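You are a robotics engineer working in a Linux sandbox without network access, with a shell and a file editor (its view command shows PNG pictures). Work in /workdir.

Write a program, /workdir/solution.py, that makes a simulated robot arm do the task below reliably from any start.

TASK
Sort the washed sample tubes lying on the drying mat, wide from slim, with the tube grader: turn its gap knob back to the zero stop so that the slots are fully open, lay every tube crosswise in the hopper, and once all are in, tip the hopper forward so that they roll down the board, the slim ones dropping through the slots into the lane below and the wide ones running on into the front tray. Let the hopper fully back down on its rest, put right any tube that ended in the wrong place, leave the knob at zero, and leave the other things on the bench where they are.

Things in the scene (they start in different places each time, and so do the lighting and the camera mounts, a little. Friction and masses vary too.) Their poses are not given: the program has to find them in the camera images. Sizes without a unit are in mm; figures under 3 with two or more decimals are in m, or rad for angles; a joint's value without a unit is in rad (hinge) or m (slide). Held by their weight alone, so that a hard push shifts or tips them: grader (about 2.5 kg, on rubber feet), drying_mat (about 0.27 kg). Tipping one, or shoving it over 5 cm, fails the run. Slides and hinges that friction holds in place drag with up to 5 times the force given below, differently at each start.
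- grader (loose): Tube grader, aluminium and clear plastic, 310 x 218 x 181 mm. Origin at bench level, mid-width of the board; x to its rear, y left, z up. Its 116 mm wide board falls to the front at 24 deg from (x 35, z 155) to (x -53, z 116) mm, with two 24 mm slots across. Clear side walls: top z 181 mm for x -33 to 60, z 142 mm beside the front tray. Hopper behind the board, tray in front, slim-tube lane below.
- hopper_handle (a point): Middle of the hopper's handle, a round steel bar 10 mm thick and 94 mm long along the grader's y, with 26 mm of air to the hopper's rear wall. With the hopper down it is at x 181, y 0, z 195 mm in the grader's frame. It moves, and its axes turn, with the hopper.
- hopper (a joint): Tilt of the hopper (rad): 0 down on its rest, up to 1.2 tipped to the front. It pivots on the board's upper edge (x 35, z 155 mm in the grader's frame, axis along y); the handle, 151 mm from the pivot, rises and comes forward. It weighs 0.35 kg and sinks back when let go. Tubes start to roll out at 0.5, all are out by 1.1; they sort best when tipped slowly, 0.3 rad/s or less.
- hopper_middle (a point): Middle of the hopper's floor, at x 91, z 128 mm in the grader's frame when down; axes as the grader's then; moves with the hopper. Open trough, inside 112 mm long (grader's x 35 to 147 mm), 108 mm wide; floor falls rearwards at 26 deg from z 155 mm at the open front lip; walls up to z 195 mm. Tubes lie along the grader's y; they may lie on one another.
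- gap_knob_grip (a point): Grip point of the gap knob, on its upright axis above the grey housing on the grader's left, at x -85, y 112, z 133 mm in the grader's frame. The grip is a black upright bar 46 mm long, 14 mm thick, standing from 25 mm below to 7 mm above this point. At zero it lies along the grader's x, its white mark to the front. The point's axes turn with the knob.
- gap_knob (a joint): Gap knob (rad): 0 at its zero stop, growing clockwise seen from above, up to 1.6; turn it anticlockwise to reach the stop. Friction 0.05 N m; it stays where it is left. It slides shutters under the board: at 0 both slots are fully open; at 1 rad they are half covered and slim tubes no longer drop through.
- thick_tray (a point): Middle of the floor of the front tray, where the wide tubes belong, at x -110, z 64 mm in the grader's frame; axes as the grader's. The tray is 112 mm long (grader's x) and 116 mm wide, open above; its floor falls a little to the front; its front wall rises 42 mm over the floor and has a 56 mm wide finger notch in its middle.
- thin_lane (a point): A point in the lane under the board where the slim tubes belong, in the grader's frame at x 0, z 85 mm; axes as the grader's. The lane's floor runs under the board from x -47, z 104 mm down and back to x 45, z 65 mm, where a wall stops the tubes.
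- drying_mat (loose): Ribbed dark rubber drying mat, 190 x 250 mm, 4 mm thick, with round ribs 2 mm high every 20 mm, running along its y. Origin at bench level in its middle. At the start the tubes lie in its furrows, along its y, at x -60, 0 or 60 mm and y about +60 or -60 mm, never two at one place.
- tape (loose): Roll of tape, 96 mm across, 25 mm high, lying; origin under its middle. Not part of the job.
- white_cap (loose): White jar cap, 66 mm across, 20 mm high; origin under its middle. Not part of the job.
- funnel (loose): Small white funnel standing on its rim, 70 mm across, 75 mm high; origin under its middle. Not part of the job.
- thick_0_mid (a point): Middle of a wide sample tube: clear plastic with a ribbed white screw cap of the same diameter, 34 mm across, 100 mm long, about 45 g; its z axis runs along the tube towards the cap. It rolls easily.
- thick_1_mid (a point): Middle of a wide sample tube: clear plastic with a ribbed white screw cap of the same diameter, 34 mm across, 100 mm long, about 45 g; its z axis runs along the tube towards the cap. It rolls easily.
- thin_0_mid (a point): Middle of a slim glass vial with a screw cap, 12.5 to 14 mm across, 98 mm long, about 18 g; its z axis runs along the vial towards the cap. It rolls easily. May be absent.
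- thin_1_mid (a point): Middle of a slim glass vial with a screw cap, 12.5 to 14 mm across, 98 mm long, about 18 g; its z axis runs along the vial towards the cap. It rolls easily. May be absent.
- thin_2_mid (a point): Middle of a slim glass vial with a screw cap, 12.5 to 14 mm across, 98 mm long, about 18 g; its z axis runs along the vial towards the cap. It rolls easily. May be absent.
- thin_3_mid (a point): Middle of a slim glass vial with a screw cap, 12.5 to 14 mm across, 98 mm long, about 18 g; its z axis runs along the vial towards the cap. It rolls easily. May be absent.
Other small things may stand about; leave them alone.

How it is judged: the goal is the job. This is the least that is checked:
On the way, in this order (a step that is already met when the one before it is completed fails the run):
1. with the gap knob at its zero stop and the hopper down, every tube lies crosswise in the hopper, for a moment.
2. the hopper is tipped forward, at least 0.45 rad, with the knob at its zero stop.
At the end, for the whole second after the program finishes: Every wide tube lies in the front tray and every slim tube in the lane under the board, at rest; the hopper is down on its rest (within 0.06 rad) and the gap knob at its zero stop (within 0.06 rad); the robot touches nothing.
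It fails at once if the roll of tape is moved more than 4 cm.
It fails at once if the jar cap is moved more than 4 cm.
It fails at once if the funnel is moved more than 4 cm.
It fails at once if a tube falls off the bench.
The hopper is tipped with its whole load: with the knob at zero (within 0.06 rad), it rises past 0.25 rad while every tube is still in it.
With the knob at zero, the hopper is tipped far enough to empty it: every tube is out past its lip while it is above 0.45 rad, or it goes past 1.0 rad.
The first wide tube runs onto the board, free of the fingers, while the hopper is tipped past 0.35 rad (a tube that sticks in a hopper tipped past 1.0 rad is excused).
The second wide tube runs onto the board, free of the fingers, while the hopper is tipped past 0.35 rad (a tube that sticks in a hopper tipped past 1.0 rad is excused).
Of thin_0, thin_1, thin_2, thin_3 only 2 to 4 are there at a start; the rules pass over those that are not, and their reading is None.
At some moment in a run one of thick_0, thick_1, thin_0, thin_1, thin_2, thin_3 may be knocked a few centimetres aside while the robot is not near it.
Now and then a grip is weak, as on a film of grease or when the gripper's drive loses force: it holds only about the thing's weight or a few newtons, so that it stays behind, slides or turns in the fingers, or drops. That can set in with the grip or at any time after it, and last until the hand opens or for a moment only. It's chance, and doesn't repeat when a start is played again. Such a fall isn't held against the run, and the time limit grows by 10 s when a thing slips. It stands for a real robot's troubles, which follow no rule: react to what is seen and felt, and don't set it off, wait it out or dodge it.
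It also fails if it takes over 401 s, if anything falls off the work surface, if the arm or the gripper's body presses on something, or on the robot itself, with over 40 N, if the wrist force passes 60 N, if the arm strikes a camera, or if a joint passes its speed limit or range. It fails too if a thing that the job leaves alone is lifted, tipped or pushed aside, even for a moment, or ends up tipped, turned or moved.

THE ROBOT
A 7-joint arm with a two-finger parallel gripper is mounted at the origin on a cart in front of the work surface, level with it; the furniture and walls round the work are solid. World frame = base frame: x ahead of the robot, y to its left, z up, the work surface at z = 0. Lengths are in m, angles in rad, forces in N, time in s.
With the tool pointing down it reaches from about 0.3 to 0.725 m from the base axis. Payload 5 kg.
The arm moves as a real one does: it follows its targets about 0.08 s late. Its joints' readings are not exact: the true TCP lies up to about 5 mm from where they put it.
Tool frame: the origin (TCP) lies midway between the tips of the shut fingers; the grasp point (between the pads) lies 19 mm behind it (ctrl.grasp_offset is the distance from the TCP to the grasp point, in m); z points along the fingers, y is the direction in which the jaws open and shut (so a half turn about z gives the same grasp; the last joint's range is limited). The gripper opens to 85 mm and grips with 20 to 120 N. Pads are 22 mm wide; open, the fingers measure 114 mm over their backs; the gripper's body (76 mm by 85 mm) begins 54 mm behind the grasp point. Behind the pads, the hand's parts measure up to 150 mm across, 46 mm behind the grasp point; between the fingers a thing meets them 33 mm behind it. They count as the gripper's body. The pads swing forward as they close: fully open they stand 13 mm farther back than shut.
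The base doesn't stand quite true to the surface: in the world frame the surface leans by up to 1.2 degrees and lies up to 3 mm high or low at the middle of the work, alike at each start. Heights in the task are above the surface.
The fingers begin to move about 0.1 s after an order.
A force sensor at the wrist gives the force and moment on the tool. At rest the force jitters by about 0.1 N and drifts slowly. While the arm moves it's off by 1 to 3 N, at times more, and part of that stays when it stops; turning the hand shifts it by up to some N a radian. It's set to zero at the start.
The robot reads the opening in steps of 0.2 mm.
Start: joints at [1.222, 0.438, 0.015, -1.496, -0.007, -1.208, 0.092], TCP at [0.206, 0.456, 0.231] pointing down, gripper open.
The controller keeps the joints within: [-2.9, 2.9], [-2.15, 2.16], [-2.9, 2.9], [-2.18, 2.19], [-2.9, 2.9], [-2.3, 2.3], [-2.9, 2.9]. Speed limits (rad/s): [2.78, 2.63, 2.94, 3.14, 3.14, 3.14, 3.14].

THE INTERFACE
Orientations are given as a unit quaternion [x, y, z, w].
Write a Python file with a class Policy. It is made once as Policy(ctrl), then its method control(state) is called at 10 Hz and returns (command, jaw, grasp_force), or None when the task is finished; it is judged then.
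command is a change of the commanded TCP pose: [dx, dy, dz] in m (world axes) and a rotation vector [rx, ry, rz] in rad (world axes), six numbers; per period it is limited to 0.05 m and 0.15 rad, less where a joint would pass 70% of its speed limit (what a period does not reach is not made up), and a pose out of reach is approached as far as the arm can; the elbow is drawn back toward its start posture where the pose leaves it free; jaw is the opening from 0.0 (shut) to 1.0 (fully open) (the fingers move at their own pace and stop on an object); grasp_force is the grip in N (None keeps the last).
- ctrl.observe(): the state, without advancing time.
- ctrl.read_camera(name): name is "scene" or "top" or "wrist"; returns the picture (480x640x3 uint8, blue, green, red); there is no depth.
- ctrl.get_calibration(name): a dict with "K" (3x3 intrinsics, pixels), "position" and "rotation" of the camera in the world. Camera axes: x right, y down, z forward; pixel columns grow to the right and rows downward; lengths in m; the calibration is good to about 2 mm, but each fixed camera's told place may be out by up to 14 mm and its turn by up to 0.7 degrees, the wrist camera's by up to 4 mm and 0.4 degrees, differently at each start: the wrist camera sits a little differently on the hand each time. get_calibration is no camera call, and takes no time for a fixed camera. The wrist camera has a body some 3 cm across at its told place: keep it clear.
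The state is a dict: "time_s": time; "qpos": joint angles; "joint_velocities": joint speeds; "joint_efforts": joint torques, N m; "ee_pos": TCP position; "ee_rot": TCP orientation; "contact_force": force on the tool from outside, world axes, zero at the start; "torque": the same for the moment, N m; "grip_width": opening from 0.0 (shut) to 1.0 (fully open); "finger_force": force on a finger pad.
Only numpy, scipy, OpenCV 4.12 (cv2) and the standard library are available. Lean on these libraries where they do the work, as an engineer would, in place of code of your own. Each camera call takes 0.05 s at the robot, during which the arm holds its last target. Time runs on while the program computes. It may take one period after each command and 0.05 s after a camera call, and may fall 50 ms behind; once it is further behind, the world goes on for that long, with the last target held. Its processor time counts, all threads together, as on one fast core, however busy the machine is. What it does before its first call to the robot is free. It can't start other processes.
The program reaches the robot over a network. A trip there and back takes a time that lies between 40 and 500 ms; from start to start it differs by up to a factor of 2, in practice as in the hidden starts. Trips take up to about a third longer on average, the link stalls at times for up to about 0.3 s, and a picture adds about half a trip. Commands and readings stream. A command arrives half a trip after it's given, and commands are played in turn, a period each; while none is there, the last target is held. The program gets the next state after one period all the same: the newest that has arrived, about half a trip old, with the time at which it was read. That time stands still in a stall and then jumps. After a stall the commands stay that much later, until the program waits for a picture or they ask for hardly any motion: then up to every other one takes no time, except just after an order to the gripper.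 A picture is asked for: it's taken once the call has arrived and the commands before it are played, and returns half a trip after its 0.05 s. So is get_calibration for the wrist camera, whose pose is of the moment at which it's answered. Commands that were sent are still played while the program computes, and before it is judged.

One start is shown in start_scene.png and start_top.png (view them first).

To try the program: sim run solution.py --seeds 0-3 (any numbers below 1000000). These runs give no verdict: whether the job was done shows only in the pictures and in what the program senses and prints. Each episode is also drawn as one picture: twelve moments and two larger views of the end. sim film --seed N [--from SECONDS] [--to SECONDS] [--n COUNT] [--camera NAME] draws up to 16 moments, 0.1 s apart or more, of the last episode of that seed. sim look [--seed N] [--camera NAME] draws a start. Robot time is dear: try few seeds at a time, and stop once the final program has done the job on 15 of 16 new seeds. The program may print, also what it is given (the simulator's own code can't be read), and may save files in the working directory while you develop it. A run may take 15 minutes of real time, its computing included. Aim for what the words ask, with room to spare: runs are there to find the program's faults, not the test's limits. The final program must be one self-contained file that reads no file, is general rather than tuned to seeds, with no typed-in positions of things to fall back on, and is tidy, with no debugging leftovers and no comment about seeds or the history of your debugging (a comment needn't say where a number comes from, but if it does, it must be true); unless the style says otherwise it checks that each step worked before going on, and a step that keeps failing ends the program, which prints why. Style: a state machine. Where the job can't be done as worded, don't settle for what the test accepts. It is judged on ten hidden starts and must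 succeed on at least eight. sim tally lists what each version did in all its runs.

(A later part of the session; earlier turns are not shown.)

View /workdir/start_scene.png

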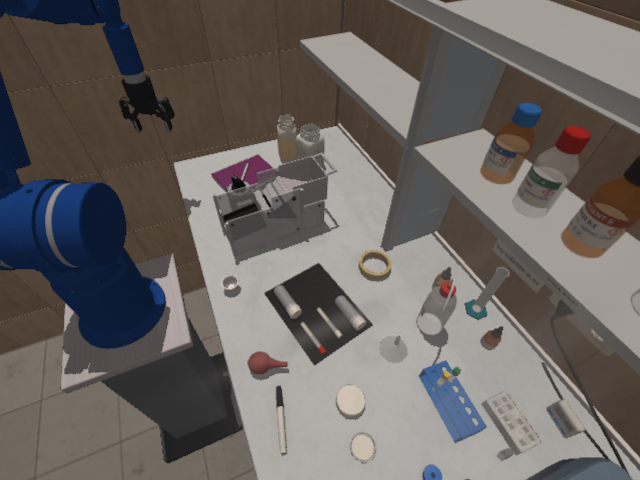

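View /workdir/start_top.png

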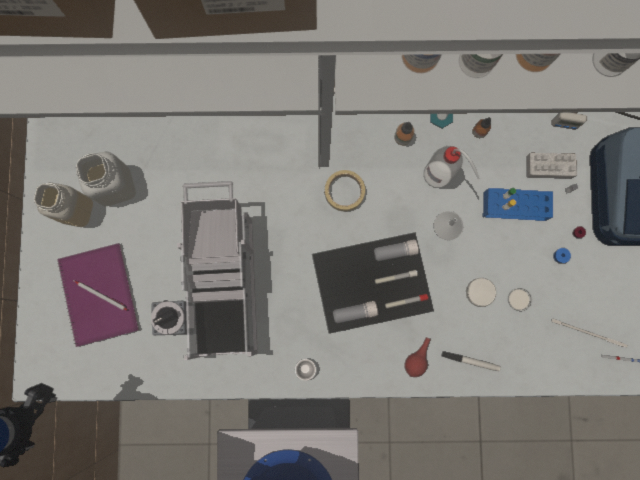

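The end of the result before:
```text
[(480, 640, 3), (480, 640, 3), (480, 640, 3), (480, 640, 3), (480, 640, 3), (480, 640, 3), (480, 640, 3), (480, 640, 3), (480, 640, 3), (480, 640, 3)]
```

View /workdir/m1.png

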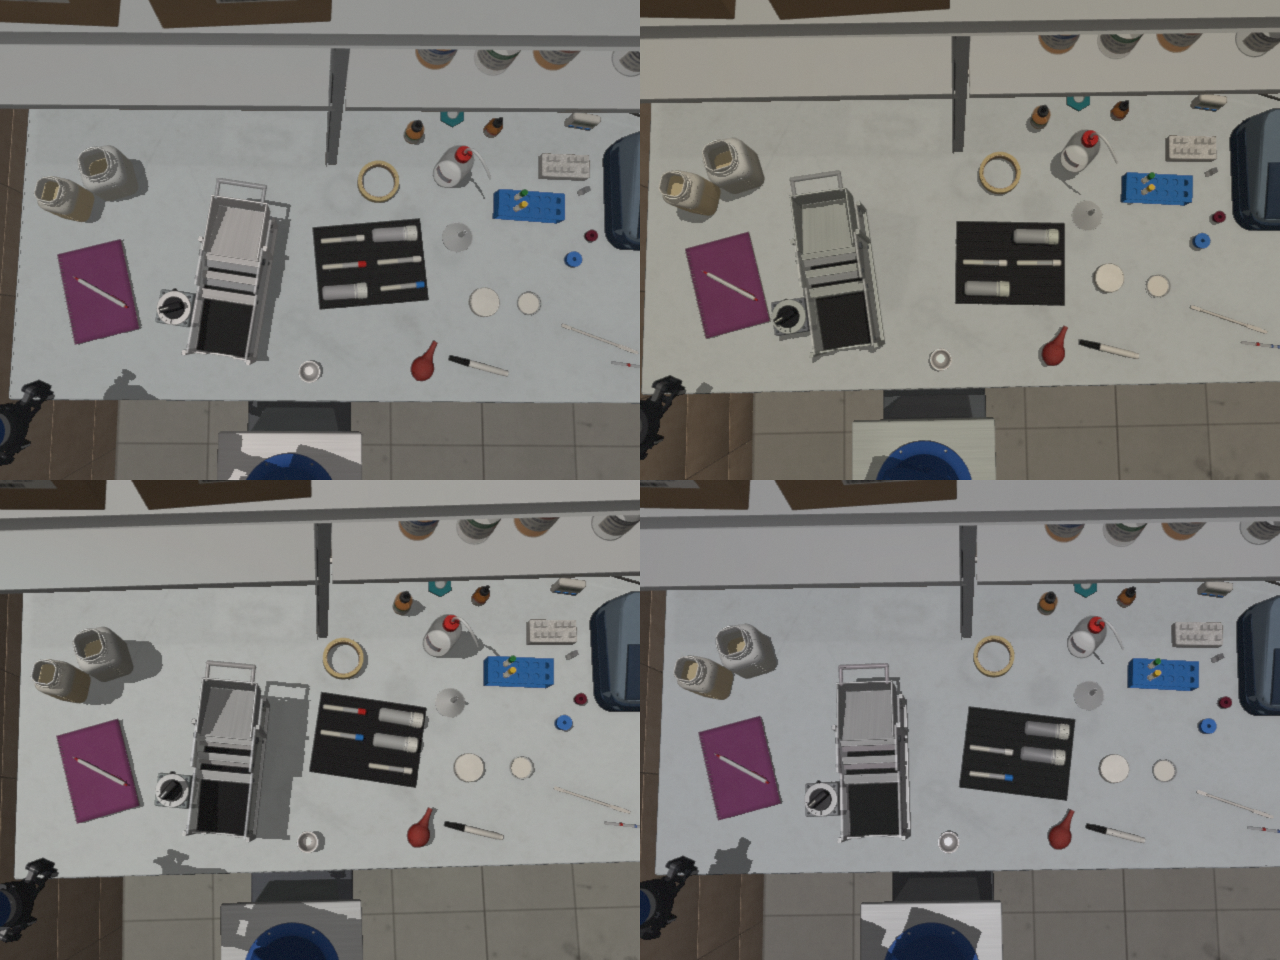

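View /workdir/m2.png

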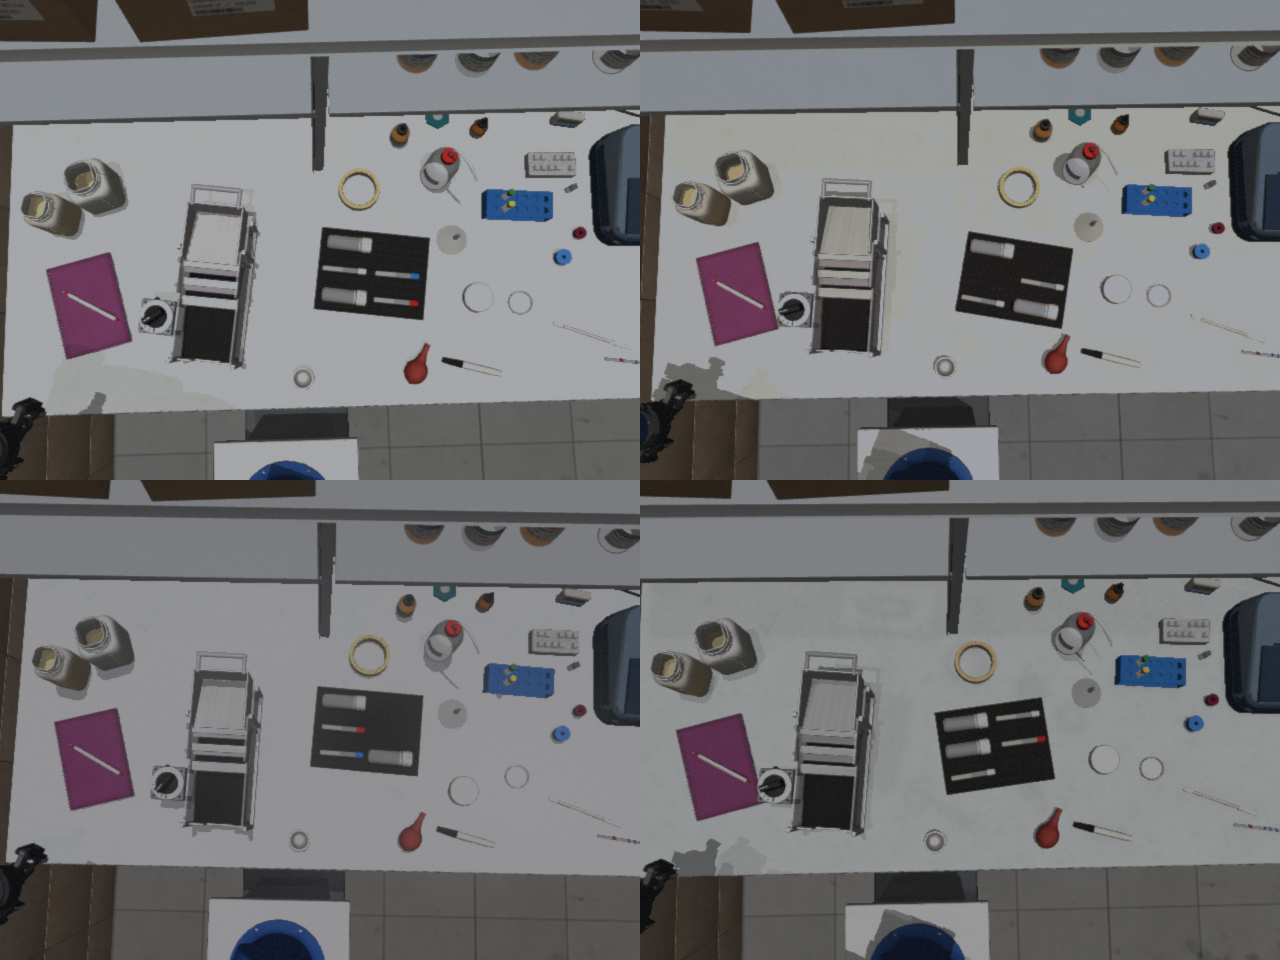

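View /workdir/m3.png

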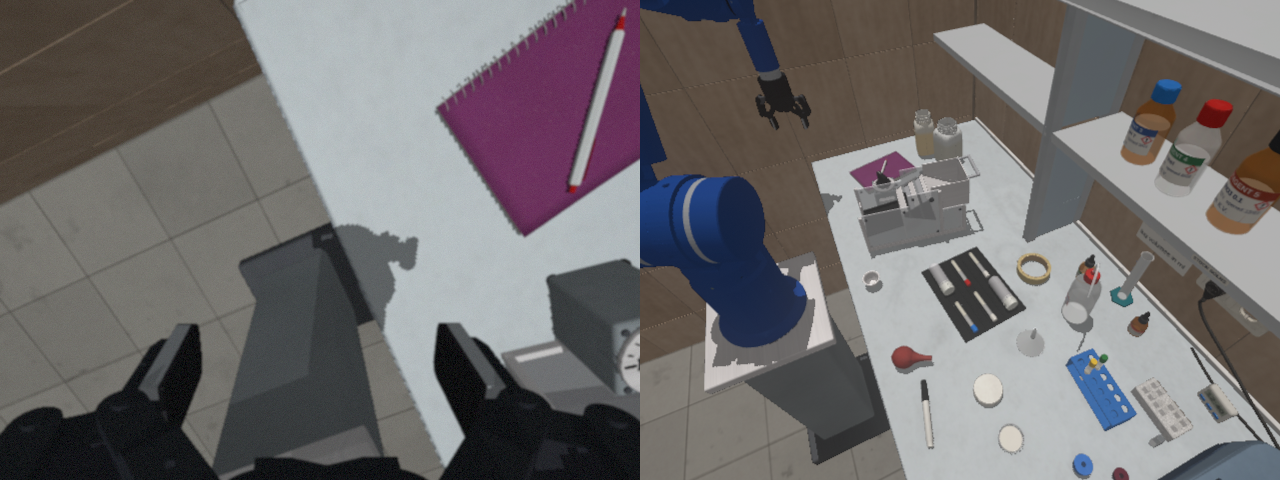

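```bash
cd /workdir; mkdir -p dev; cat > dev/p0.py <<'E'
import numpy as np, cv2, pickle, time
from scipy.spatial.transform import Rotation as R
np.set_printoptions(precision=4,suppress=True)
class Policy:
    def __init__(s,ctrl):
        s.c=ctrl; s.n=0
        st=ctrl.observe(); print(st, ctrl.grasp_offset, [a for a in dir(ctrl) if a[0]!='_'])
        for n in ('top','scene','wrist'):
            c=ctrl.get_calibration(n); print(n,c)
        Rt=R.from_quat(st['ee_rot']); print(Rt.as_matrix())
        rot=np.array(c['rotation']); Rc=R.from_quat(rot) if rot.size==4 else R.from_matrix(rot)
        print('hand-eye',Rt.inv().apply(c['position']-np.array(st['ee_pos'])),(Rt.inv()*Rc).as_matrix())
    def control(s,st):
        s.n+=1
        print(s.n,st['time_s'],st['ee_pos'])
        if s.n>15: return None
        return [0,0,0.01 if s.n<6 else 0,0,0,0],1.0,None
E
sim run dev/p0.py --seeds 0
```

```text
seed 0: ran (3.29 s)
  peaks (forces smoothed over 0.04 s; joint_speed as a share of its limit): {'wrist_N': 0.94, 'joint_speed': 0.09}
  printed:
    {'time_s': 0.0, 'qpos': array([ 1.2223,  0.4381,  0.0151, -1.4968, -0.0067, -1.208 ,  0.0917]), 'joint_velocities': array([-0.0022, -0.0009, -0.0018,  0.    ,  0.001 ,  0.0026,  0.0003]), 'joint_efforts': array([  0.9867, -53.1221,  -3.216 ,  25.8665,  -1.0613,  -0.0528,
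             0.0201]), 'ee_pos': array([0.2054, 0.4554, 0.2308]), 'ee_rot': array([ 0.84  ,  0.5426, -0.0006,  0.0004]), 'contact_force': array([0., 0., 0.]), 'torque': array([-0.0034, -0.0022, -0.0052]), 'finger_force': 0.0, 'grip_width': 1.0007142857142857} 0.0187 ['PlanningError', 'get_calibration', 'grasp_offset', 'observe', 'read_camera']
    top {'K': array([[628.3843,   0.    , 317.6829],
           [  0.    , 628.3843, 246.5977],
           [  0.    ,   0.    ,   1.    ]]), 'position': array([ 0.3621, -0.0665,  1.4399]), 'rotation': array([-0.704 ,  0.7064, -0.0498,  0.0533])}
    scene {'K': array([[343.8337,   0.    , 315.8164],
           [  0.    , 343.8337, 236.8427],
           [  0.    ,   0.    ,   1.    ]]), 'position': array([ 0.2656, -0.6572,  0.8165]), 'rotation': array([ 0.9088, -0.2051,  0.0728, -0.3559])}
    wrist {'K': array([[403.1792,   0.    , 307.9154],
           [  0.    , 403.1792, 239.9891],
           [  0.    ,   0.    ,   1.    ]]), 'position': array([0.2357, 0.5288, 0.3735]), 'rotation': array([ 0.9652, -0.2079, -0.0335,  0.1552])}
    [[ 0.4112  0.9116 -0.0006]
     [ 0.9116 -0.4112 -0.0012]
     [-0.0013 -0.     -1.    ]]
    hand-eye [ 0.0791 -0.0026 -0.1428] [[-0.0006 -0.95   -0.3122]
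     [ 1.     -0.0005 -0.0003]
     [ 0.0001 -0.3122  0.95  ]]
    1 0.175 [0.2054 0.4554 0.2308]
    2 0.2667 [0.2054 0.4554 0.2308]
    3 0.35 [0.2054 0.4554 0.2308]
    4 0.4417 [0.2054 0.4554 0.2308]
    5 0.5333 [0.2055 0.4555 0.2308]
    6 0.6333 [0.2052 0.4546 0.2352]
    7 0.7667 [0.2057 0.4562 0.2506]
    8 0.85 [0.2051 0.4564 0.26  ]
    9 0.95 [0.2051 0.4562 0.2707]
    10 1.075 [0.2057 0.4571 0.2819]
    11 1.175 [0.2061 0.4574 0.2833]
    12 1.2333 [0.2061 0.4573 0.2833]
    13 1.3167 [0.2061 0.4572 0.2833]
    14 1.4833 [0.2062 0.4572 0.2833]
    15 1.5667 [0.2062 0.4571 0.2833]
    16 1.675 [0.206  0.4563 0.2826]
seed 0 drawn, picture: /workdir/pics/film_1_0.png
1 run
```

```bash
cd /workdir; cat > dev/bp.py <<'E'
import numpy as np
from scipy.spatial.transform import Rotation as R
np.set_printoptions(precision=4,suppress=True)
def ray(K,p,q,uv): 
    return np.array(p),R.from_quat(q).apply([(uv[0]-K[1])/K[0],(uv[1]-K[2])/K[0],1])
T=((628.38,317.68,246.6),[ 0.3621, -0.0665,  1.4399],[-0.704 ,  0.7064, -0.0498,  0.0533])
S=((343.83,315.8,236.84),[ 0.2656, -0.6572,  0.8165],[ 0.9088, -0.2051,  0.0728, -0.3559])
def bp(uv,z):
    o,d=ray(*T,uv); return o+d*(z-o[2])/d[2]
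print('tray',bp((225,328),.064),'handle',bp((242,183),.195),'knob',bp((172,308),.14),'mat',bp((371,264),0),'edge',bp((300,401),0),'div',bp((331,164),0),'jar',bp((100,160),.15))
def tri(a,b):
    o,d=ray(*T,a);p,e=ray(*S,b); t=np.linalg.lstsq(np.c_[d,-e],p-o,rcond=None)[0]; return o+d*t[0],p+e*t[1]
print(tri((338,109),(1054-640,133)))
print(tri((338,109),(1044-640,128)))
E
python3 dev/bp.py
```

```text
tray [0.3863 0.142  0.064 ] handle [0.6764 0.0929 0.195 ] knob [0.4262 0.2407 0.14  ] mat [ 0.5327 -0.1825  0.    ] edge [ 0.225  -0.0191  0.    ] div [ 0.7708 -0.0917  0.    ] jar [0.7392 0.4009 0.15  ]
(array([ 0.7602, -0.0978,  0.3866]), array([ 0.7698, -0.1036,  0.3904]))
(array([ 0.7527, -0.0972,  0.4066]), array([ 0.7462, -0.0936,  0.404 ]))
```

```bash
cd /workdir; cat > dev/p1.py <<'E'
import numpy as np, cv2, pickle, time
from scipy.spatial.transform import Rotation as R
np.set_printoptions(precision=4,suppress=True,linewidth=160)
def down(yaw,lean=0): return R.from_euler('y',-lean)*R.from_euler('z',yaw)*R.from_euler('x',np.pi)
class Policy:
    def __init__(s,ctrl):
        s.c=ctrl; s.st=ctrl.observe(); s.p=s.st['ee_pos'].copy(); s.r=R.from_quat(s.st['ee_rot']); s.jaw=1.; s.g=s.run(); s.shots=[]
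    def control(s,st):
        s.st=st
        return next(s.g,None)
    def move(s,p,r,v=0.25,w=0.9):
        p=np.array(p);d=p-s.p; rv=(r*s.r.inv()).as_rotvec()
        n=int(max(3,np.ceil(1.5*max(np.linalg.norm(d)/v,np.linalg.norm(rv)/w)/0.1)))
        t=np.linspace(0,1,n+1);u=np.diff(t*t*(3-2*t))
        for k in u: yield np.r_[d*k,rv*k],s.jaw,None
        s.p=p;s.r=r
    def wait(s,n):
        for i in range(n): yield np.zeros(6),s.jaw,None
    def shot(s,cams=('wrist',)):
        for i in range(12):
            yield from s.wait(1)
            print('   ',round(s.st['time_s'],2),(s.st['ee_pos']-s.p)*1000,(R.from_quat(s.st['ee_rot'])*s.r.inv()).as_rotvec()*1000,s.st['contact_force']) if i>3 and i%2 else 0
        for c in cams:
            im=s.c.read_camera(c);cal=s.c.get_calibration(c);st=s.c.observe()
            s.shots.append((c,im,cal,st)); cv2.imwrite(f'/workdir/dev/s{len(s.shots)}.png',im)
        print(len(s.shots),st['time_s'],st['qpos'])
    def run(s):
        yield from s.shot(('top','scene','wrist'))
        yield from s.move([0.3,0.35,0.33],down(1.57))
        yield from s.move([0.50,0.16,0.33],down(1.40)); yield from s.shot()
        yield from s.move([0.55,0.11,0.25],down(1.40)); yield from s.shot()
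        yield from s.move([0.42,0.22,0.22],down(1.40)); yield from s.shot()
        yield from s.move([0.50,0.12,0.30],down(0)); yield from s.shot()
        yield from s.move([0.50,0.12,0.30],down(-1.74)); yield from s.shot(('wrist','top','scene'))
        yield from s.move([0.53,-0.18,0.28],down(-1.5)); 
        yield from s.move([0.53,-0.18,0.17],down(-1.5)); yield from s.shot()
        s.jaw=0.
        yield from s.move([0.53,-0.12,0.08],down(-1.5)); yield from s.shot()
        s.jaw=0.5
        yield from s.move([0.53,-0.18,0.17],down(0));
        yield from s.move([0.53,-0.18,0.17],down(1.64)); yield from s.shot(('wrist','top','scene'))
        pickle.dump(s.shots,open('/workdir/dev/p1.pkl','wb'))
E
sim run dev/p1.py --seeds 0; ls dev
cat > dev/mont.py <<'E'
import sys,cv2,numpy as np
def mont(ims,out,cols=2):
    h=max(i.shape[0] for i in ims);w=max(i.shape[1] for i in ims)
    ims=[cv2.copyMakeBorder(i,0,h-i.shape[0],0,w-i.shape[1],0) for i in ims]
    while len(ims)%cols: ims.append(ims[0]*0)
    cv2.imwrite(out,np.vstack([np.hstack(ims[i:i+cols]) for i in range(0,len(ims),cols)]))
if __name__=='__main__': mont([cv2.imread(f) for f in sys.argv[3:]],sys.argv[1],int(sys.argv[2]))
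E
cd dev; python3 mont.py ../m1.png 2 s4.png s5.png s6.png s7.png;python3 mont.py ../m2.png 2 s8.png s10.png s11.png s12.png s13.png s15.png
```

View /workdir/m1.png

View /workdir/m2.png

```text
seed 0: ran (41.98 s)
  peaks (forces smoothed over 0.04 s; joint_speed as a share of its limit): {'wrist_N': 1.61, 'joint_speed': 0.3}
  printed:
        0.42 [ 0.0096 -0.0071 -0.0032] [-0.005  -0.0228  0.0257] [-0.0644  0.0062 -0.0332]
        0.62 [ 0.0057 -0.0082  0.0004] [-0.003  -0.0101  0.0053] [ 0.0566 -0.0966  0.1417]
        0.85 [0.0041 0.0029 0.0035] [ 0.0191 -0.0205  0.0317] [-0.0329 -0.0416  0.0398]
        1.06 [ 0.0132  0.005  -0.0037] [ 0.0238 -0.0378  0.0318] [-0.1332 -0.0387 -0.1255]
    3 2.9167 [ 1.2223  0.4382  0.0151 -1.4968 -0.0067 -1.208   0.0917]
        6.34 [0.5087 1.3828 0.3864] [ 2.1596 -0.2845  2.9471] [-0.3204  0.3134 -0.207 ]
        6.53 [1.3487 1.7127 0.069 ] [ 1.7695 -0.3881  3.1493] [-0.5358 -0.0161 -0.2161]
        6.72 [ 0.4604  0.5565 -1.0656] [0.2067 2.8238 0.8574] [ 0.0454  0.3791 -0.0526]
        6.89 [0.1026 0.2947 0.3314] [0.8884 0.8437 0.3725] [-0.3713  0.3384  0.3998]
    4 7.775 [ 0.3788  0.4456  0.02   -1.1838 -0.0072 -1.5131 -1.0025]
        9.08 [ 0.0608  0.4197 -0.9077] [0.6691 2.1529 0.8616] [-1.0813 -0.4087  0.1899]
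        9.29 [-0.3605  1.2906 -1.8209] [0.2423 3.8231 4.6235] [-0.2031 -0.0424 -0.0303]
        9.45 [-0.0747  0.5439 -0.8531] [0.6392 2.156  1.7767] [-0.3952  0.0908  0.1246]
        9.69 [0.2006 0.2991 0.5365] [ 1.244  -0.2698  0.4448] [-0.2354  0.0189 -0.1144]
    5 10.5333 [ 0.2402  0.5554  0.057  -1.2414 -0.0295 -1.345  -1.1045]
        12.18 [-0.1262  0.4097  0.9878] [ 0.6278 -1.2686  2.2429] [-0.0971 -0.2059 -0.556 ]
        12.43 [-0.0612 -0.6722  1.0479] [ 1.2387 -0.8303 -2.0123] [-0.5432  0.619  -0.4325]
        12.62 [-0.1739 -1.0861  1.1074] [ 1.3642 -0.738  -3.7131] [-0.1912  0.3465 -0.0902]
        12.85 [-0.2076 -0.0108  1.3828] [ 2.029  -1.4916 -1.4614] [-0.3017  0.3729  0.1355]
    6 13.7083 [ 0.5721  0.3941  0.0004 -1.5986  0.0008 -1.1476 -0.8276]
        16.71 [ 1.833   1.8022 -1.3873] [0.4178 0.3706 0.5253] [ 0.3218  0.3142 -0.2857]
        16.82 [ 1.7064  1.0909 -0.6412] [-0.1366 -0.5301 -0.0858] [0.7607 0.0067 0.0299]
        17.08 [0.1622 0.3761 0.7837] [ 0.1508 -1.0023 -0.1481] [ 0.6815 -0.5759  0.3476]
        17.3 [-0.322   0.1984  0.4692] [-0.4267  0.4085 -0.067 ] [ 0.2744 -0.6044 -0.0547]
    7 18.2083 [ 0.3628  0.4508 -0.0689 -1.275   0.0305 -1.4162  0.2962]
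        21.7 [1.3048 1.7422 0.4542] [ 0.2659 -2.087   1.442 ] [-0.3707 -1.1458 -0.4478]
        21.87 [ 1.9849  0.9175 -0.8084] [-1.7558  0.2418  0.0182] [ 0.2929 -0.9881  0.5611]
        22.12 [0.3858 0.428  0.1283] [-1.4832  0.8642 -0.0028] [-0.2408 -1.3172  0.1523]
        22.15 [0.3604 0.4141 0.342 ] [-1.3716  0.5535  0.0253] [-0.31   -0.9279 -0.2717]
    10 24.3917 [ 0.3766  0.4587 -0.0928 -1.2659  0.0402 -1.4194  2.029 ]
        27.6 [-0.7408  0.1409 -0.0398] [-0.9713  3.7232  2.5604] [-0.4772 -0.7895 -0.3134]
        27.84 [ 0.006  -0.0377 -0.1445] [-1.5305  1.4918  0.0076] [-0.4104 -1.1209  0.2034]
        28.02 [-0.7257  1.4041 -1.3613] [ 0.1746  3.7307 -0.6624] [ 0.0226 -0.7606  0.1714]
        28.2 [-0.048   1.874  -1.5979] [0.661  3.3839 1.5717] [-0.3707 -0.9338 -0.3409]
    11 29.1833 [-0.2655  0.6235  0.0265 -1.376  -0.0181 -1.142   1.2639]
        30.48 [1.0365 0.0469 1.9984] [-2.2385 -2.8111  1.301 ] [ 0.1978 -1.1787 -0.2307]
        30.68 [1.0505 0.0689 1.9254] [-2.1413 -2.8262  0.2613] [ 0.2663 -1.2655  0.3908]
        30.88 [0.5542 0.1741 0.7868] [-1.7944 -0.8148 -0.329 ] [ 0.1317 -1.1556  0.4031]
        31.05 [-0.3341  0.2755  0.3217] [-1.6106  0.7717 -0.809 ] [ 0.0867 -1.0909  0.0021]
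    12 32.0 [-0.1549  0.7049  0.0195 -1.5344 -0.0175 -0.903   1.3715]
        37.9 [ 0.1622 -0.2915  3.2706] [-1.6124 -3.2576 -0.0836] [-0.9461 -0.3254  1.1438]
        38.09 [0.5014 0.3441 2.2742] [-0.157  -2.2927  0.6235] [-0.3955  0.1689  0.533 ]
        38.29 [-0.0418  0.3071  0.5442] [1.2006 0.5129 0.0217] [-0.018   0.0974 -0.0957]
        38.48 [0.1353 0.3131 0.6533] [1.1858 0.074  0.0193] [ 0.0649  0.0028 -0.0752]
    15 40.4833 [-0.4061  0.5729  0.2449 -1.4516 -0.1449 -1.1352 -1.7767]
seed 0 drawn, picture: /workdir/pics/film_2_0.png
1 run
bp.py
p0.py
p1.pkl
p1.py
s1.png
s10.png
s11.png
s12.png
s13.png
s14.png
s15.png
s2.png
s3.png
s4.png
s5.png
s6.png
s7.png
s8.png
s9.png
```

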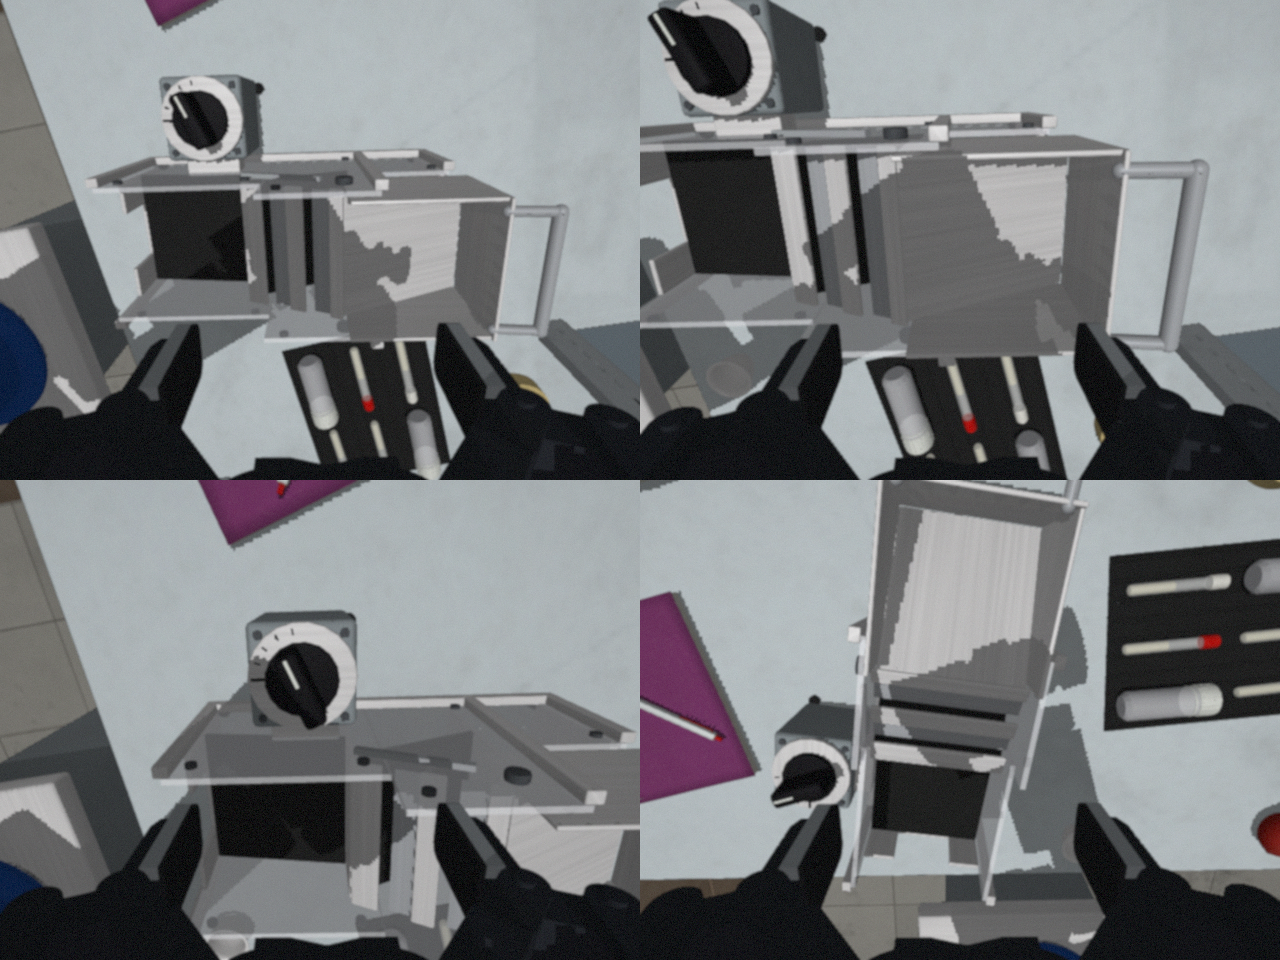

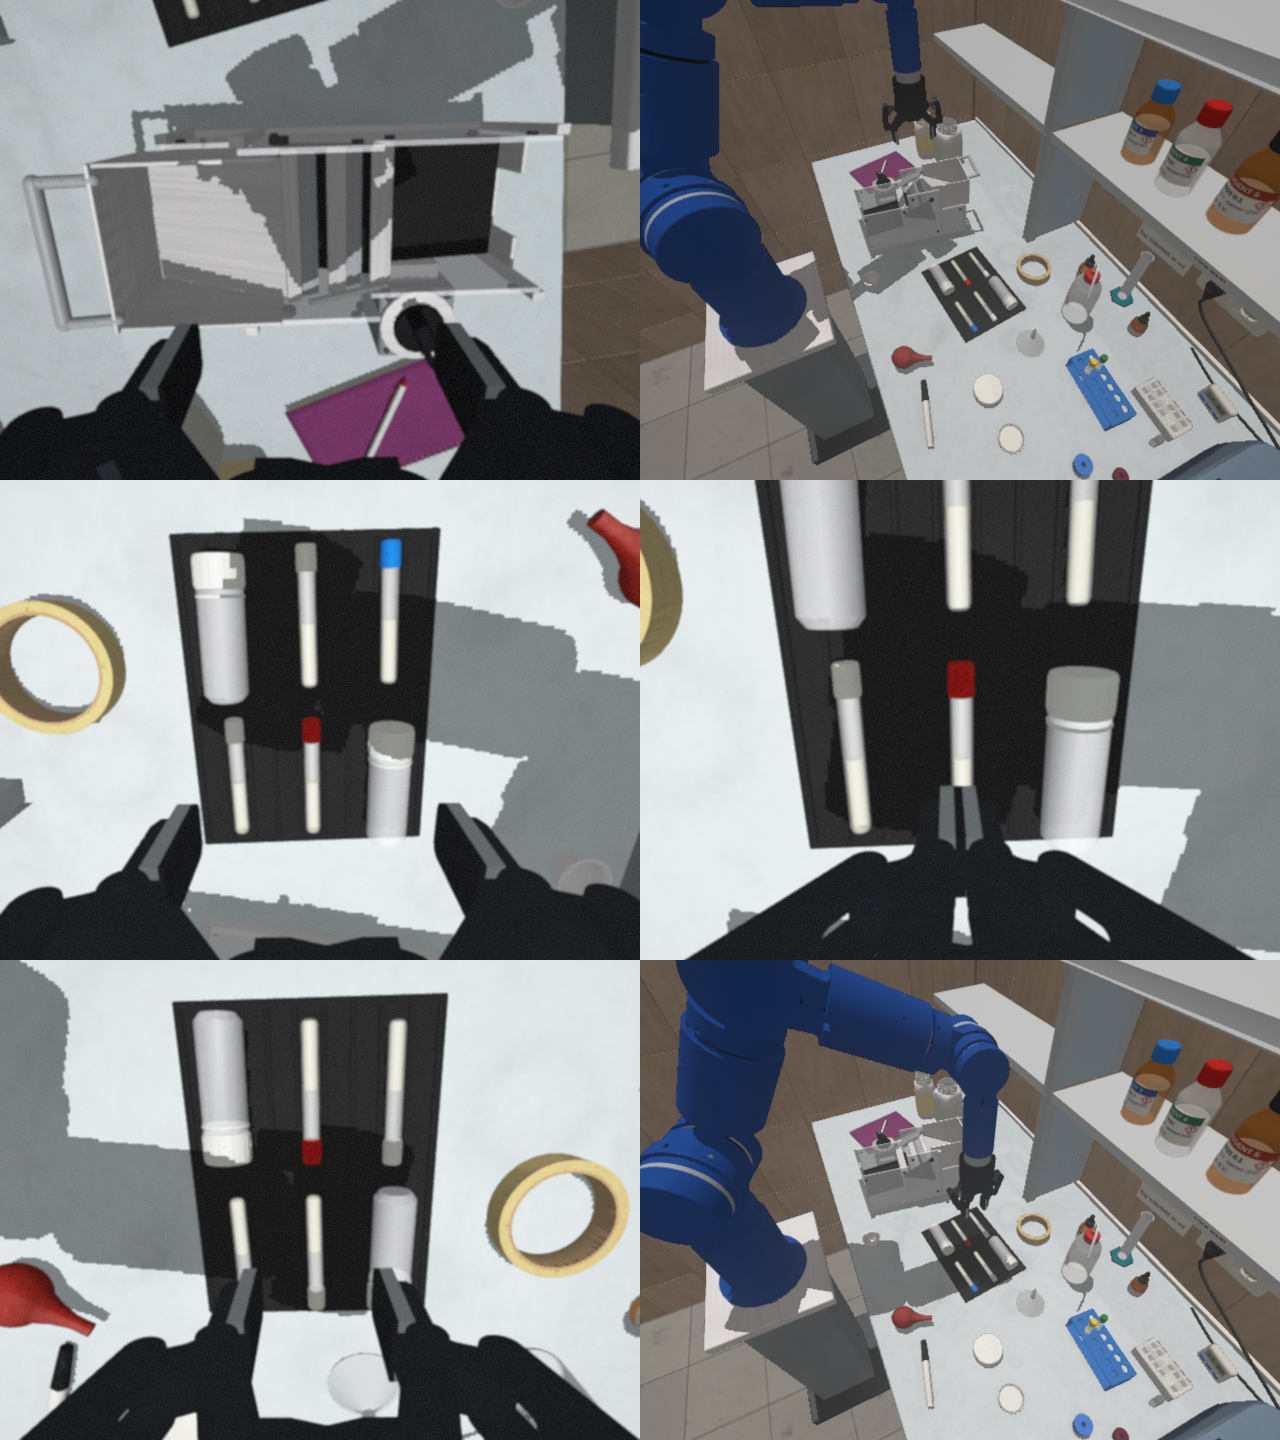

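```bash
cd /workdir/dev; python3 -c "
import cv2
for i in (4,8,5):
    im=cv2.imread(f's{i}.png')[0:380]; cv2.imwrite(f'z{i}.png',cv2.resize(im,None,fx=2.5,fy=2.5,interpolation=cv2.INTER_CUBIC))
im=cv2.imread('s2.png')[110:290,190:380]; a=cv2.resize(im,None,fx=5,fy=5,interpolation=cv2.INTER_CUBIC);cv2.imwrite('z2.png',a)
"
```

View /workdir/dev/z4.png

View /workdir/dev/z8.png

View /workdir/dev/z2.png

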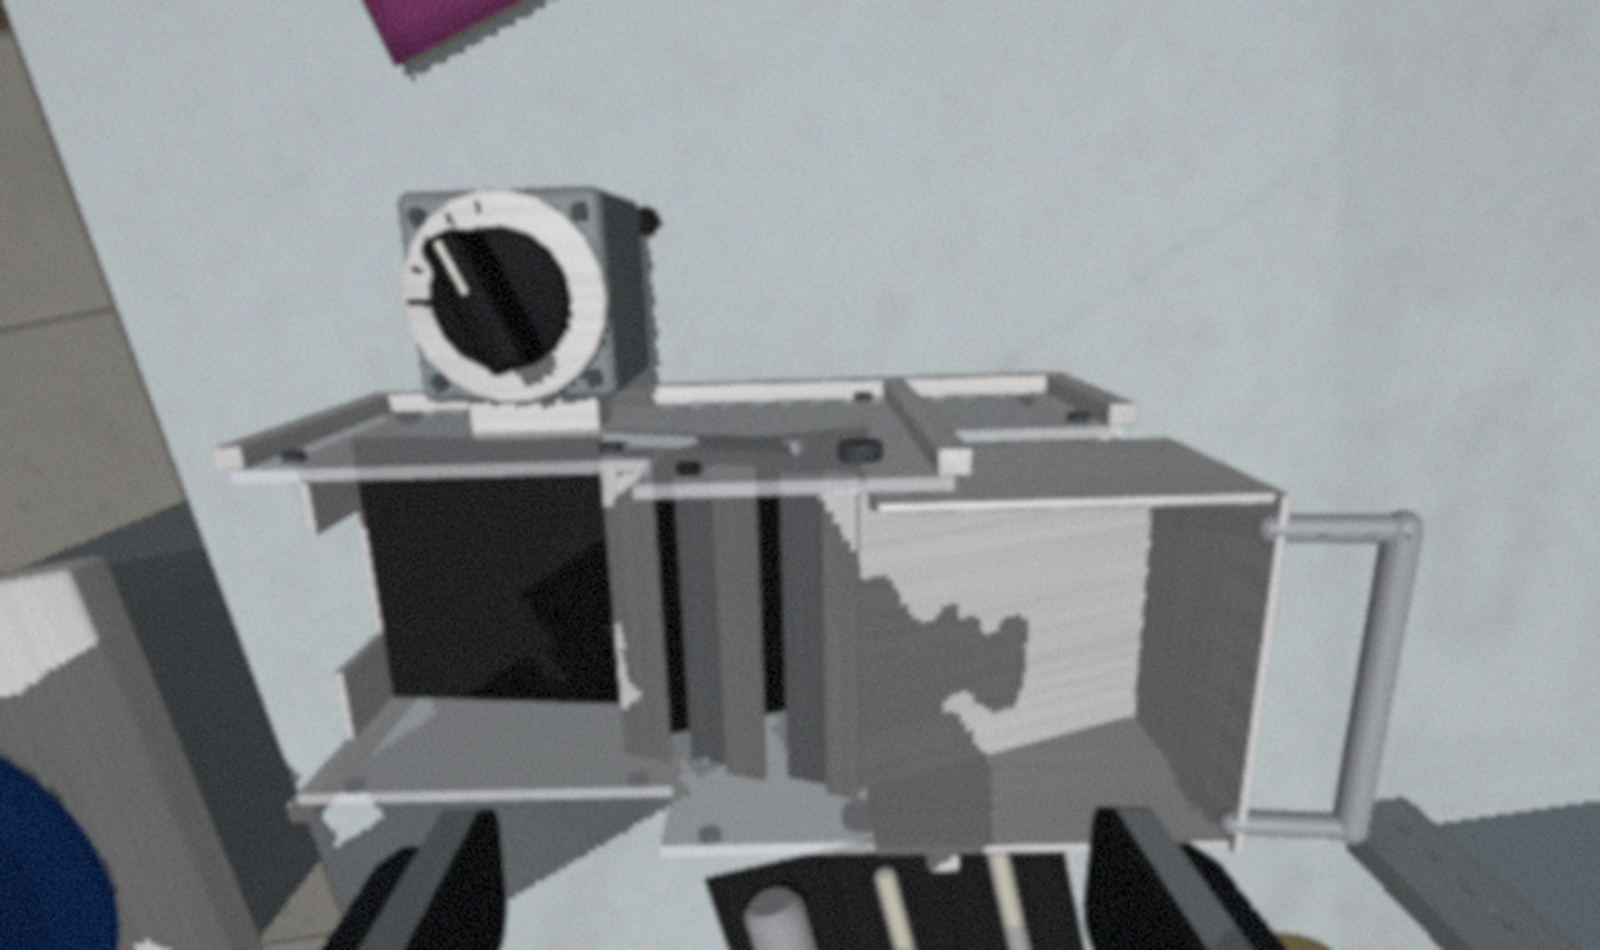

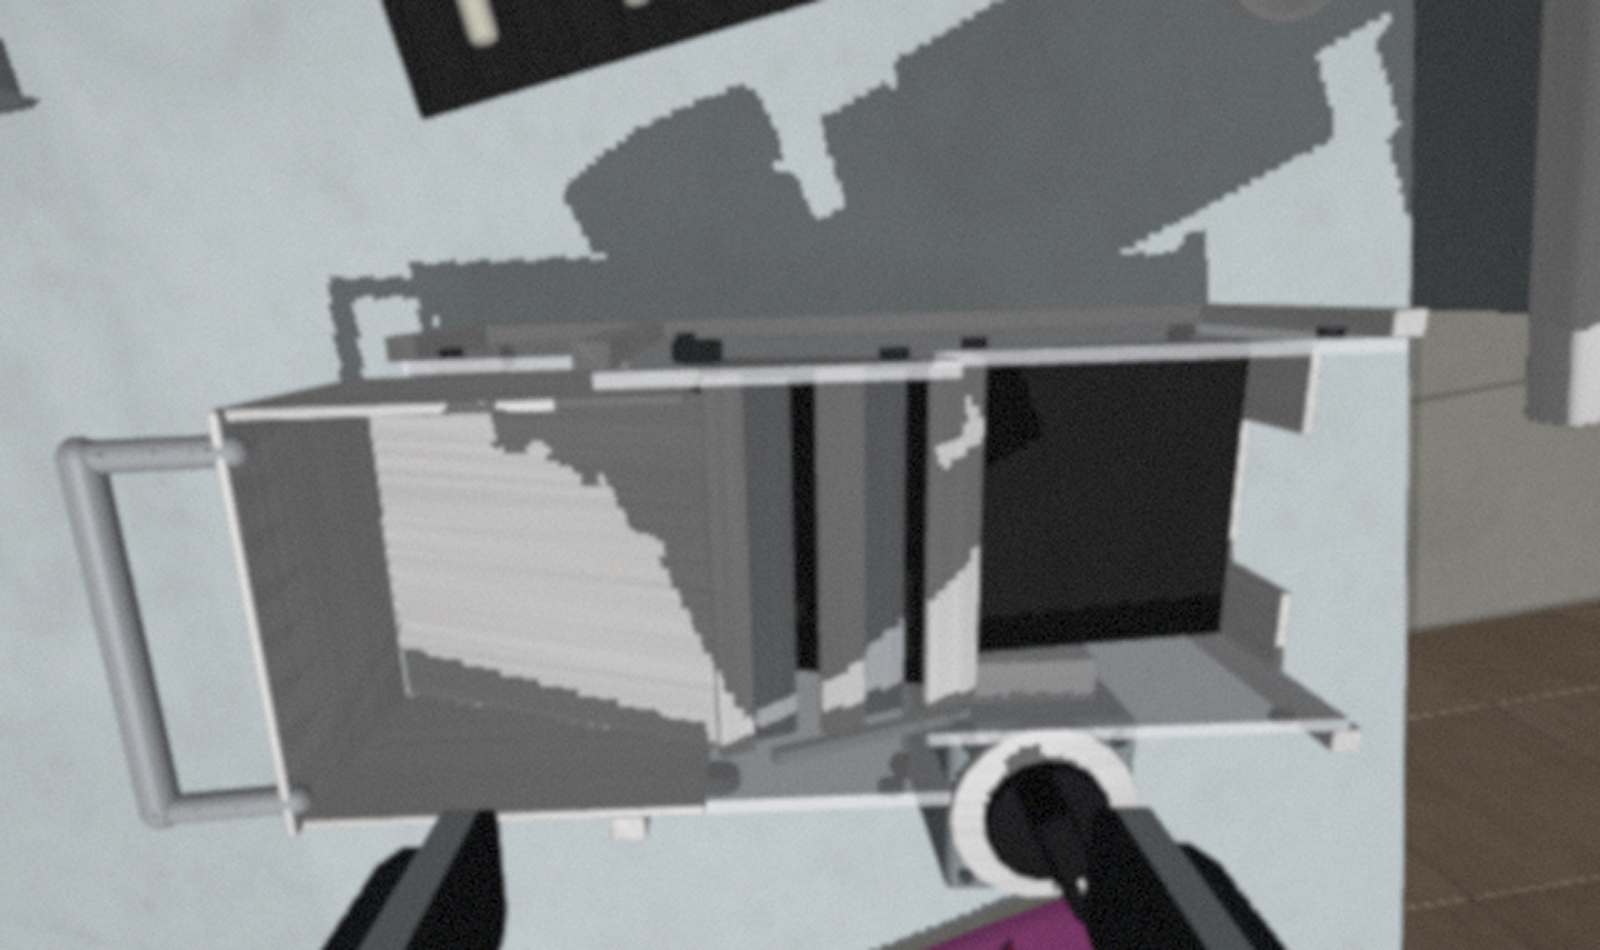

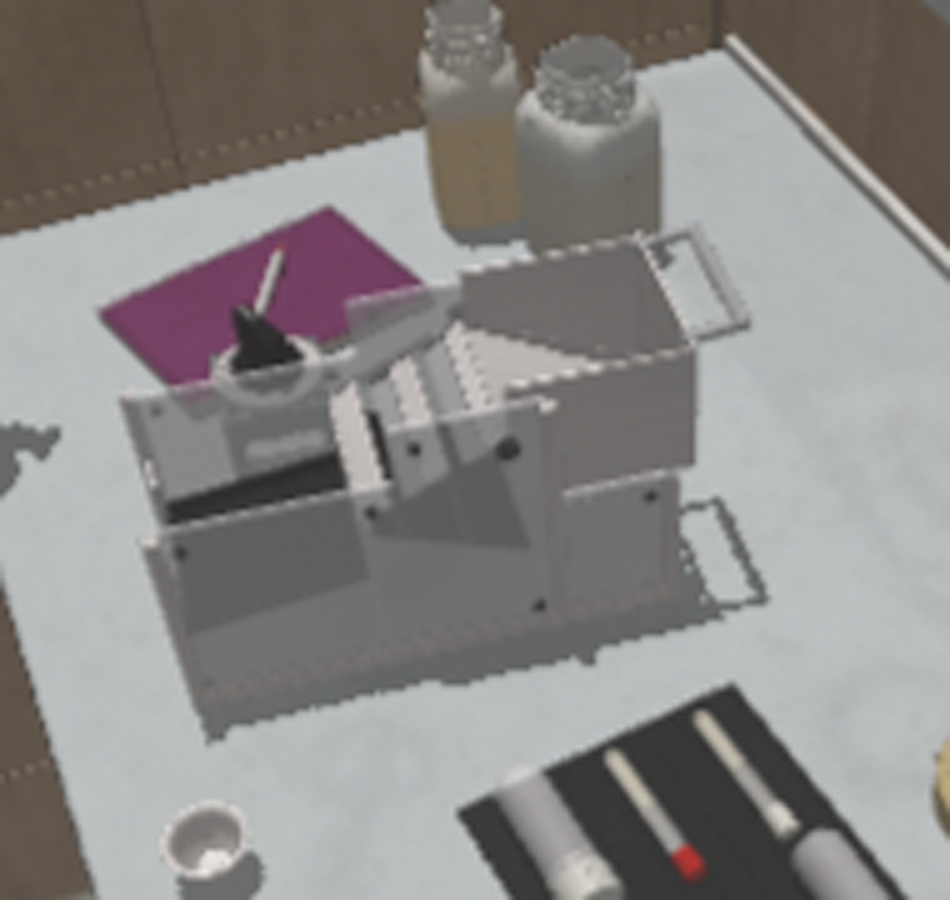

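```bash
cd /workdir/dev; cat > tri.py <<'E'
import numpy as np,pickle,cv2
from scipy.spatial.transform import Rotation as R
from scipy.optimize import least_squares
np.set_printoptions(precision=1,suppress=True,linewidth=160)
S=pickle.load(open('p1.pkl','rb'))
for c,im,cal,st in S:
    if c=='wrist':
        Rt=R.from_quat(st['ee_rot']); print(Rt.inv().apply(cal['position']-st['ee_pos'])*1000,(Rt.inv()*R.from_quat(cal['rotation'])).as_rotvec()*1000, st['grip_width'])
obs={'rl':((1281,496),(292,824)),'rr':((1241,843),(217,415)),'hl':((1407,526),(160,812)),'hr':((1353,828),(73,456)),'rimfl':((877,508),(706,807)),
'tallfr':((662,851),(962,369)),'lowfl':((232,476),(1345,722)),'lowfr':((299,799),(1408,344)),'dial':((507,295),(1043,812)),'postlr':((956,462),(630,827)),'postlf':((229,458),(1346,740)),
'notchl':((316,533),(1286,593)),'notchr':((340,671),(1307,432)),'hopfloor_rl':((1150,508),(410,693)),'hopfloor_rr':((1136,716),(371,418))}
def ray(i,uv):
    cal=S[i][2];uv=(np.array(uv)+.5)/2.5-.5
    return cal['position'],R.from_quat(cal['rotation']).apply(np.linalg.solve(cal['K'],[*uv,1]))
P={}
for k,(a,b) in obs.items():
    o,d=ray(3,a);p,e=ray(7,b);t=np.linalg.lstsq(np.c_[d,-e],p-o,rcond=None)[0];P[k]=(o+d*t[0]+p+e*t[1])*500;print(k,P[k],(o+d*t[0]-p-e*t[1])*1000)
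M={'rl':(148.5,55.5,195),'rr':(148.5,-55.5,195),'hl':(181,47,195),'hr':(181,-47,195),'tallfr':(-33,-61,181),'lowfl':(-168,61,142),'lowfr':(-168,-61,142)}
A=np.array([P[k] for k in M]);B=np.array(list(M.values()))
r,_=R.align_vectors(A-A.mean(0),B-B.mean(0));t=A.mean(0)-r.apply(B.mean(0));print(r.as_rotvec()*1000,t)
for k in P: print(k,r.inv().apply(P[k]-t))
E
python3 tri.py; python3 -c "
import cv2
a=cv2.imread('s7.png')[290:480,100:540];b=cv2.imread('s12.png')[290:480,100:540]
import numpy as np
im=np.vstack([a,b]);im=(255*(im/255.)**.6).astype('uint8');cv2.imwrite('z.png',cv2.resize(im,None,fx=3,fy=3,interpolation=cv2.INTER_CUBIC))"
```

View /workdir/dev/z.png

```text
[  79.1   -2.6 -142.8] [-249.  -249.4 1557. ] 1.0007142857142857
[  79.1   -2.6 -142.8] [-249.  -249.4 1557. ] 1.0007142857142857
[  79.1   -2.6 -142.8] [-249.  -249.4 1557. ] 1.0007142857142857
[  79.1   -2.6 -142.8] [-249.  -249.4 1557. ] 1.0007142857142857
[  79.1   -2.6 -142.8] [-249.  -249.4 1557. ] 1.0007142857142857
[  79.1   -2.6 -142.8] [-249.  -249.4 1557. ] 1.0007142857142857
[  79.1   -2.6 -142.8] [-249.  -249.4 1557. ] 1.0007142857142857
[  79.1   -2.6 -142.8] [-249.1 -249.6 1557.1] 0.0
[  79.1   -2.6 -142.8] [-249.  -249.4 1557. ] 0.4992857142857143
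rl [636.2 158.3 207.6] [-1.3  0.3 -0.7]
rr [622.1  52.  205.8] [ 1.  -0.2  0.5]
hl [665.5 146.4 213.4] [-0.3  0.1 -0.2]
hr [653.2  55.3 212. ] [-0.8  0.2 -0.6]
rimfl [528.3 173.2 205.4] [ 0. -0.  0.]
tallfr [446.6  72.3 195. ] [-0.1  0.   0. ]
lowfl [331.1 206.2 154.2] [-2.6  0.1  1.5]
lowfr [315.7  91.3 155.2] [-1.7  0.1  1. ]
dial [420.8 245.9 115.2] [-0.9  0.1  0.2]
postlr [551.8 180.3 197.1] [ 0.5 -0.1  0.1]
postlf [331.8 212.  155. ] [-1.6  0.1  0.9]
notchl [330.  176.4 112.7] [-1.3  0.1  0.6]
notchr [321.7 121.8 111.4] [-1.6  0.1  0.8]
hopfloor_rl [618.7 145.9 155.6] [-1.   0.2 -0.4]
hopfloor_rr [614.9  63.6 136.6] [ 0.7 -0.1  0.3]
[   2.9  -11.1 -140.4] [486.5 126.5  13.6]
rl [145.8  53.2 192.2]
rr [146.7 -54.1 190.8]
hl [176.6  45.5 197.7]
hr [177.1 -46.5 196.6]
rimfl [ 36.9  52.8 191.2]
tallfr [-29.9 -58.6 181.9]
lowfl [-163.5   57.7  142.2]
lowfr [-162.7  -58.2  143.5]
dial [-80.7 109.4 102.1]
postlr [ 59.1  63.1 182.6]
postlf [-163.6   63.5  142.9]
notchl [-160.9   27.9  100.8]
notchr [-161.4  -27.3   99.7]
hopfloor_rl [129.7  38.3 140.5]
hopfloor_rr [137.2 -43.9 121.7]
```

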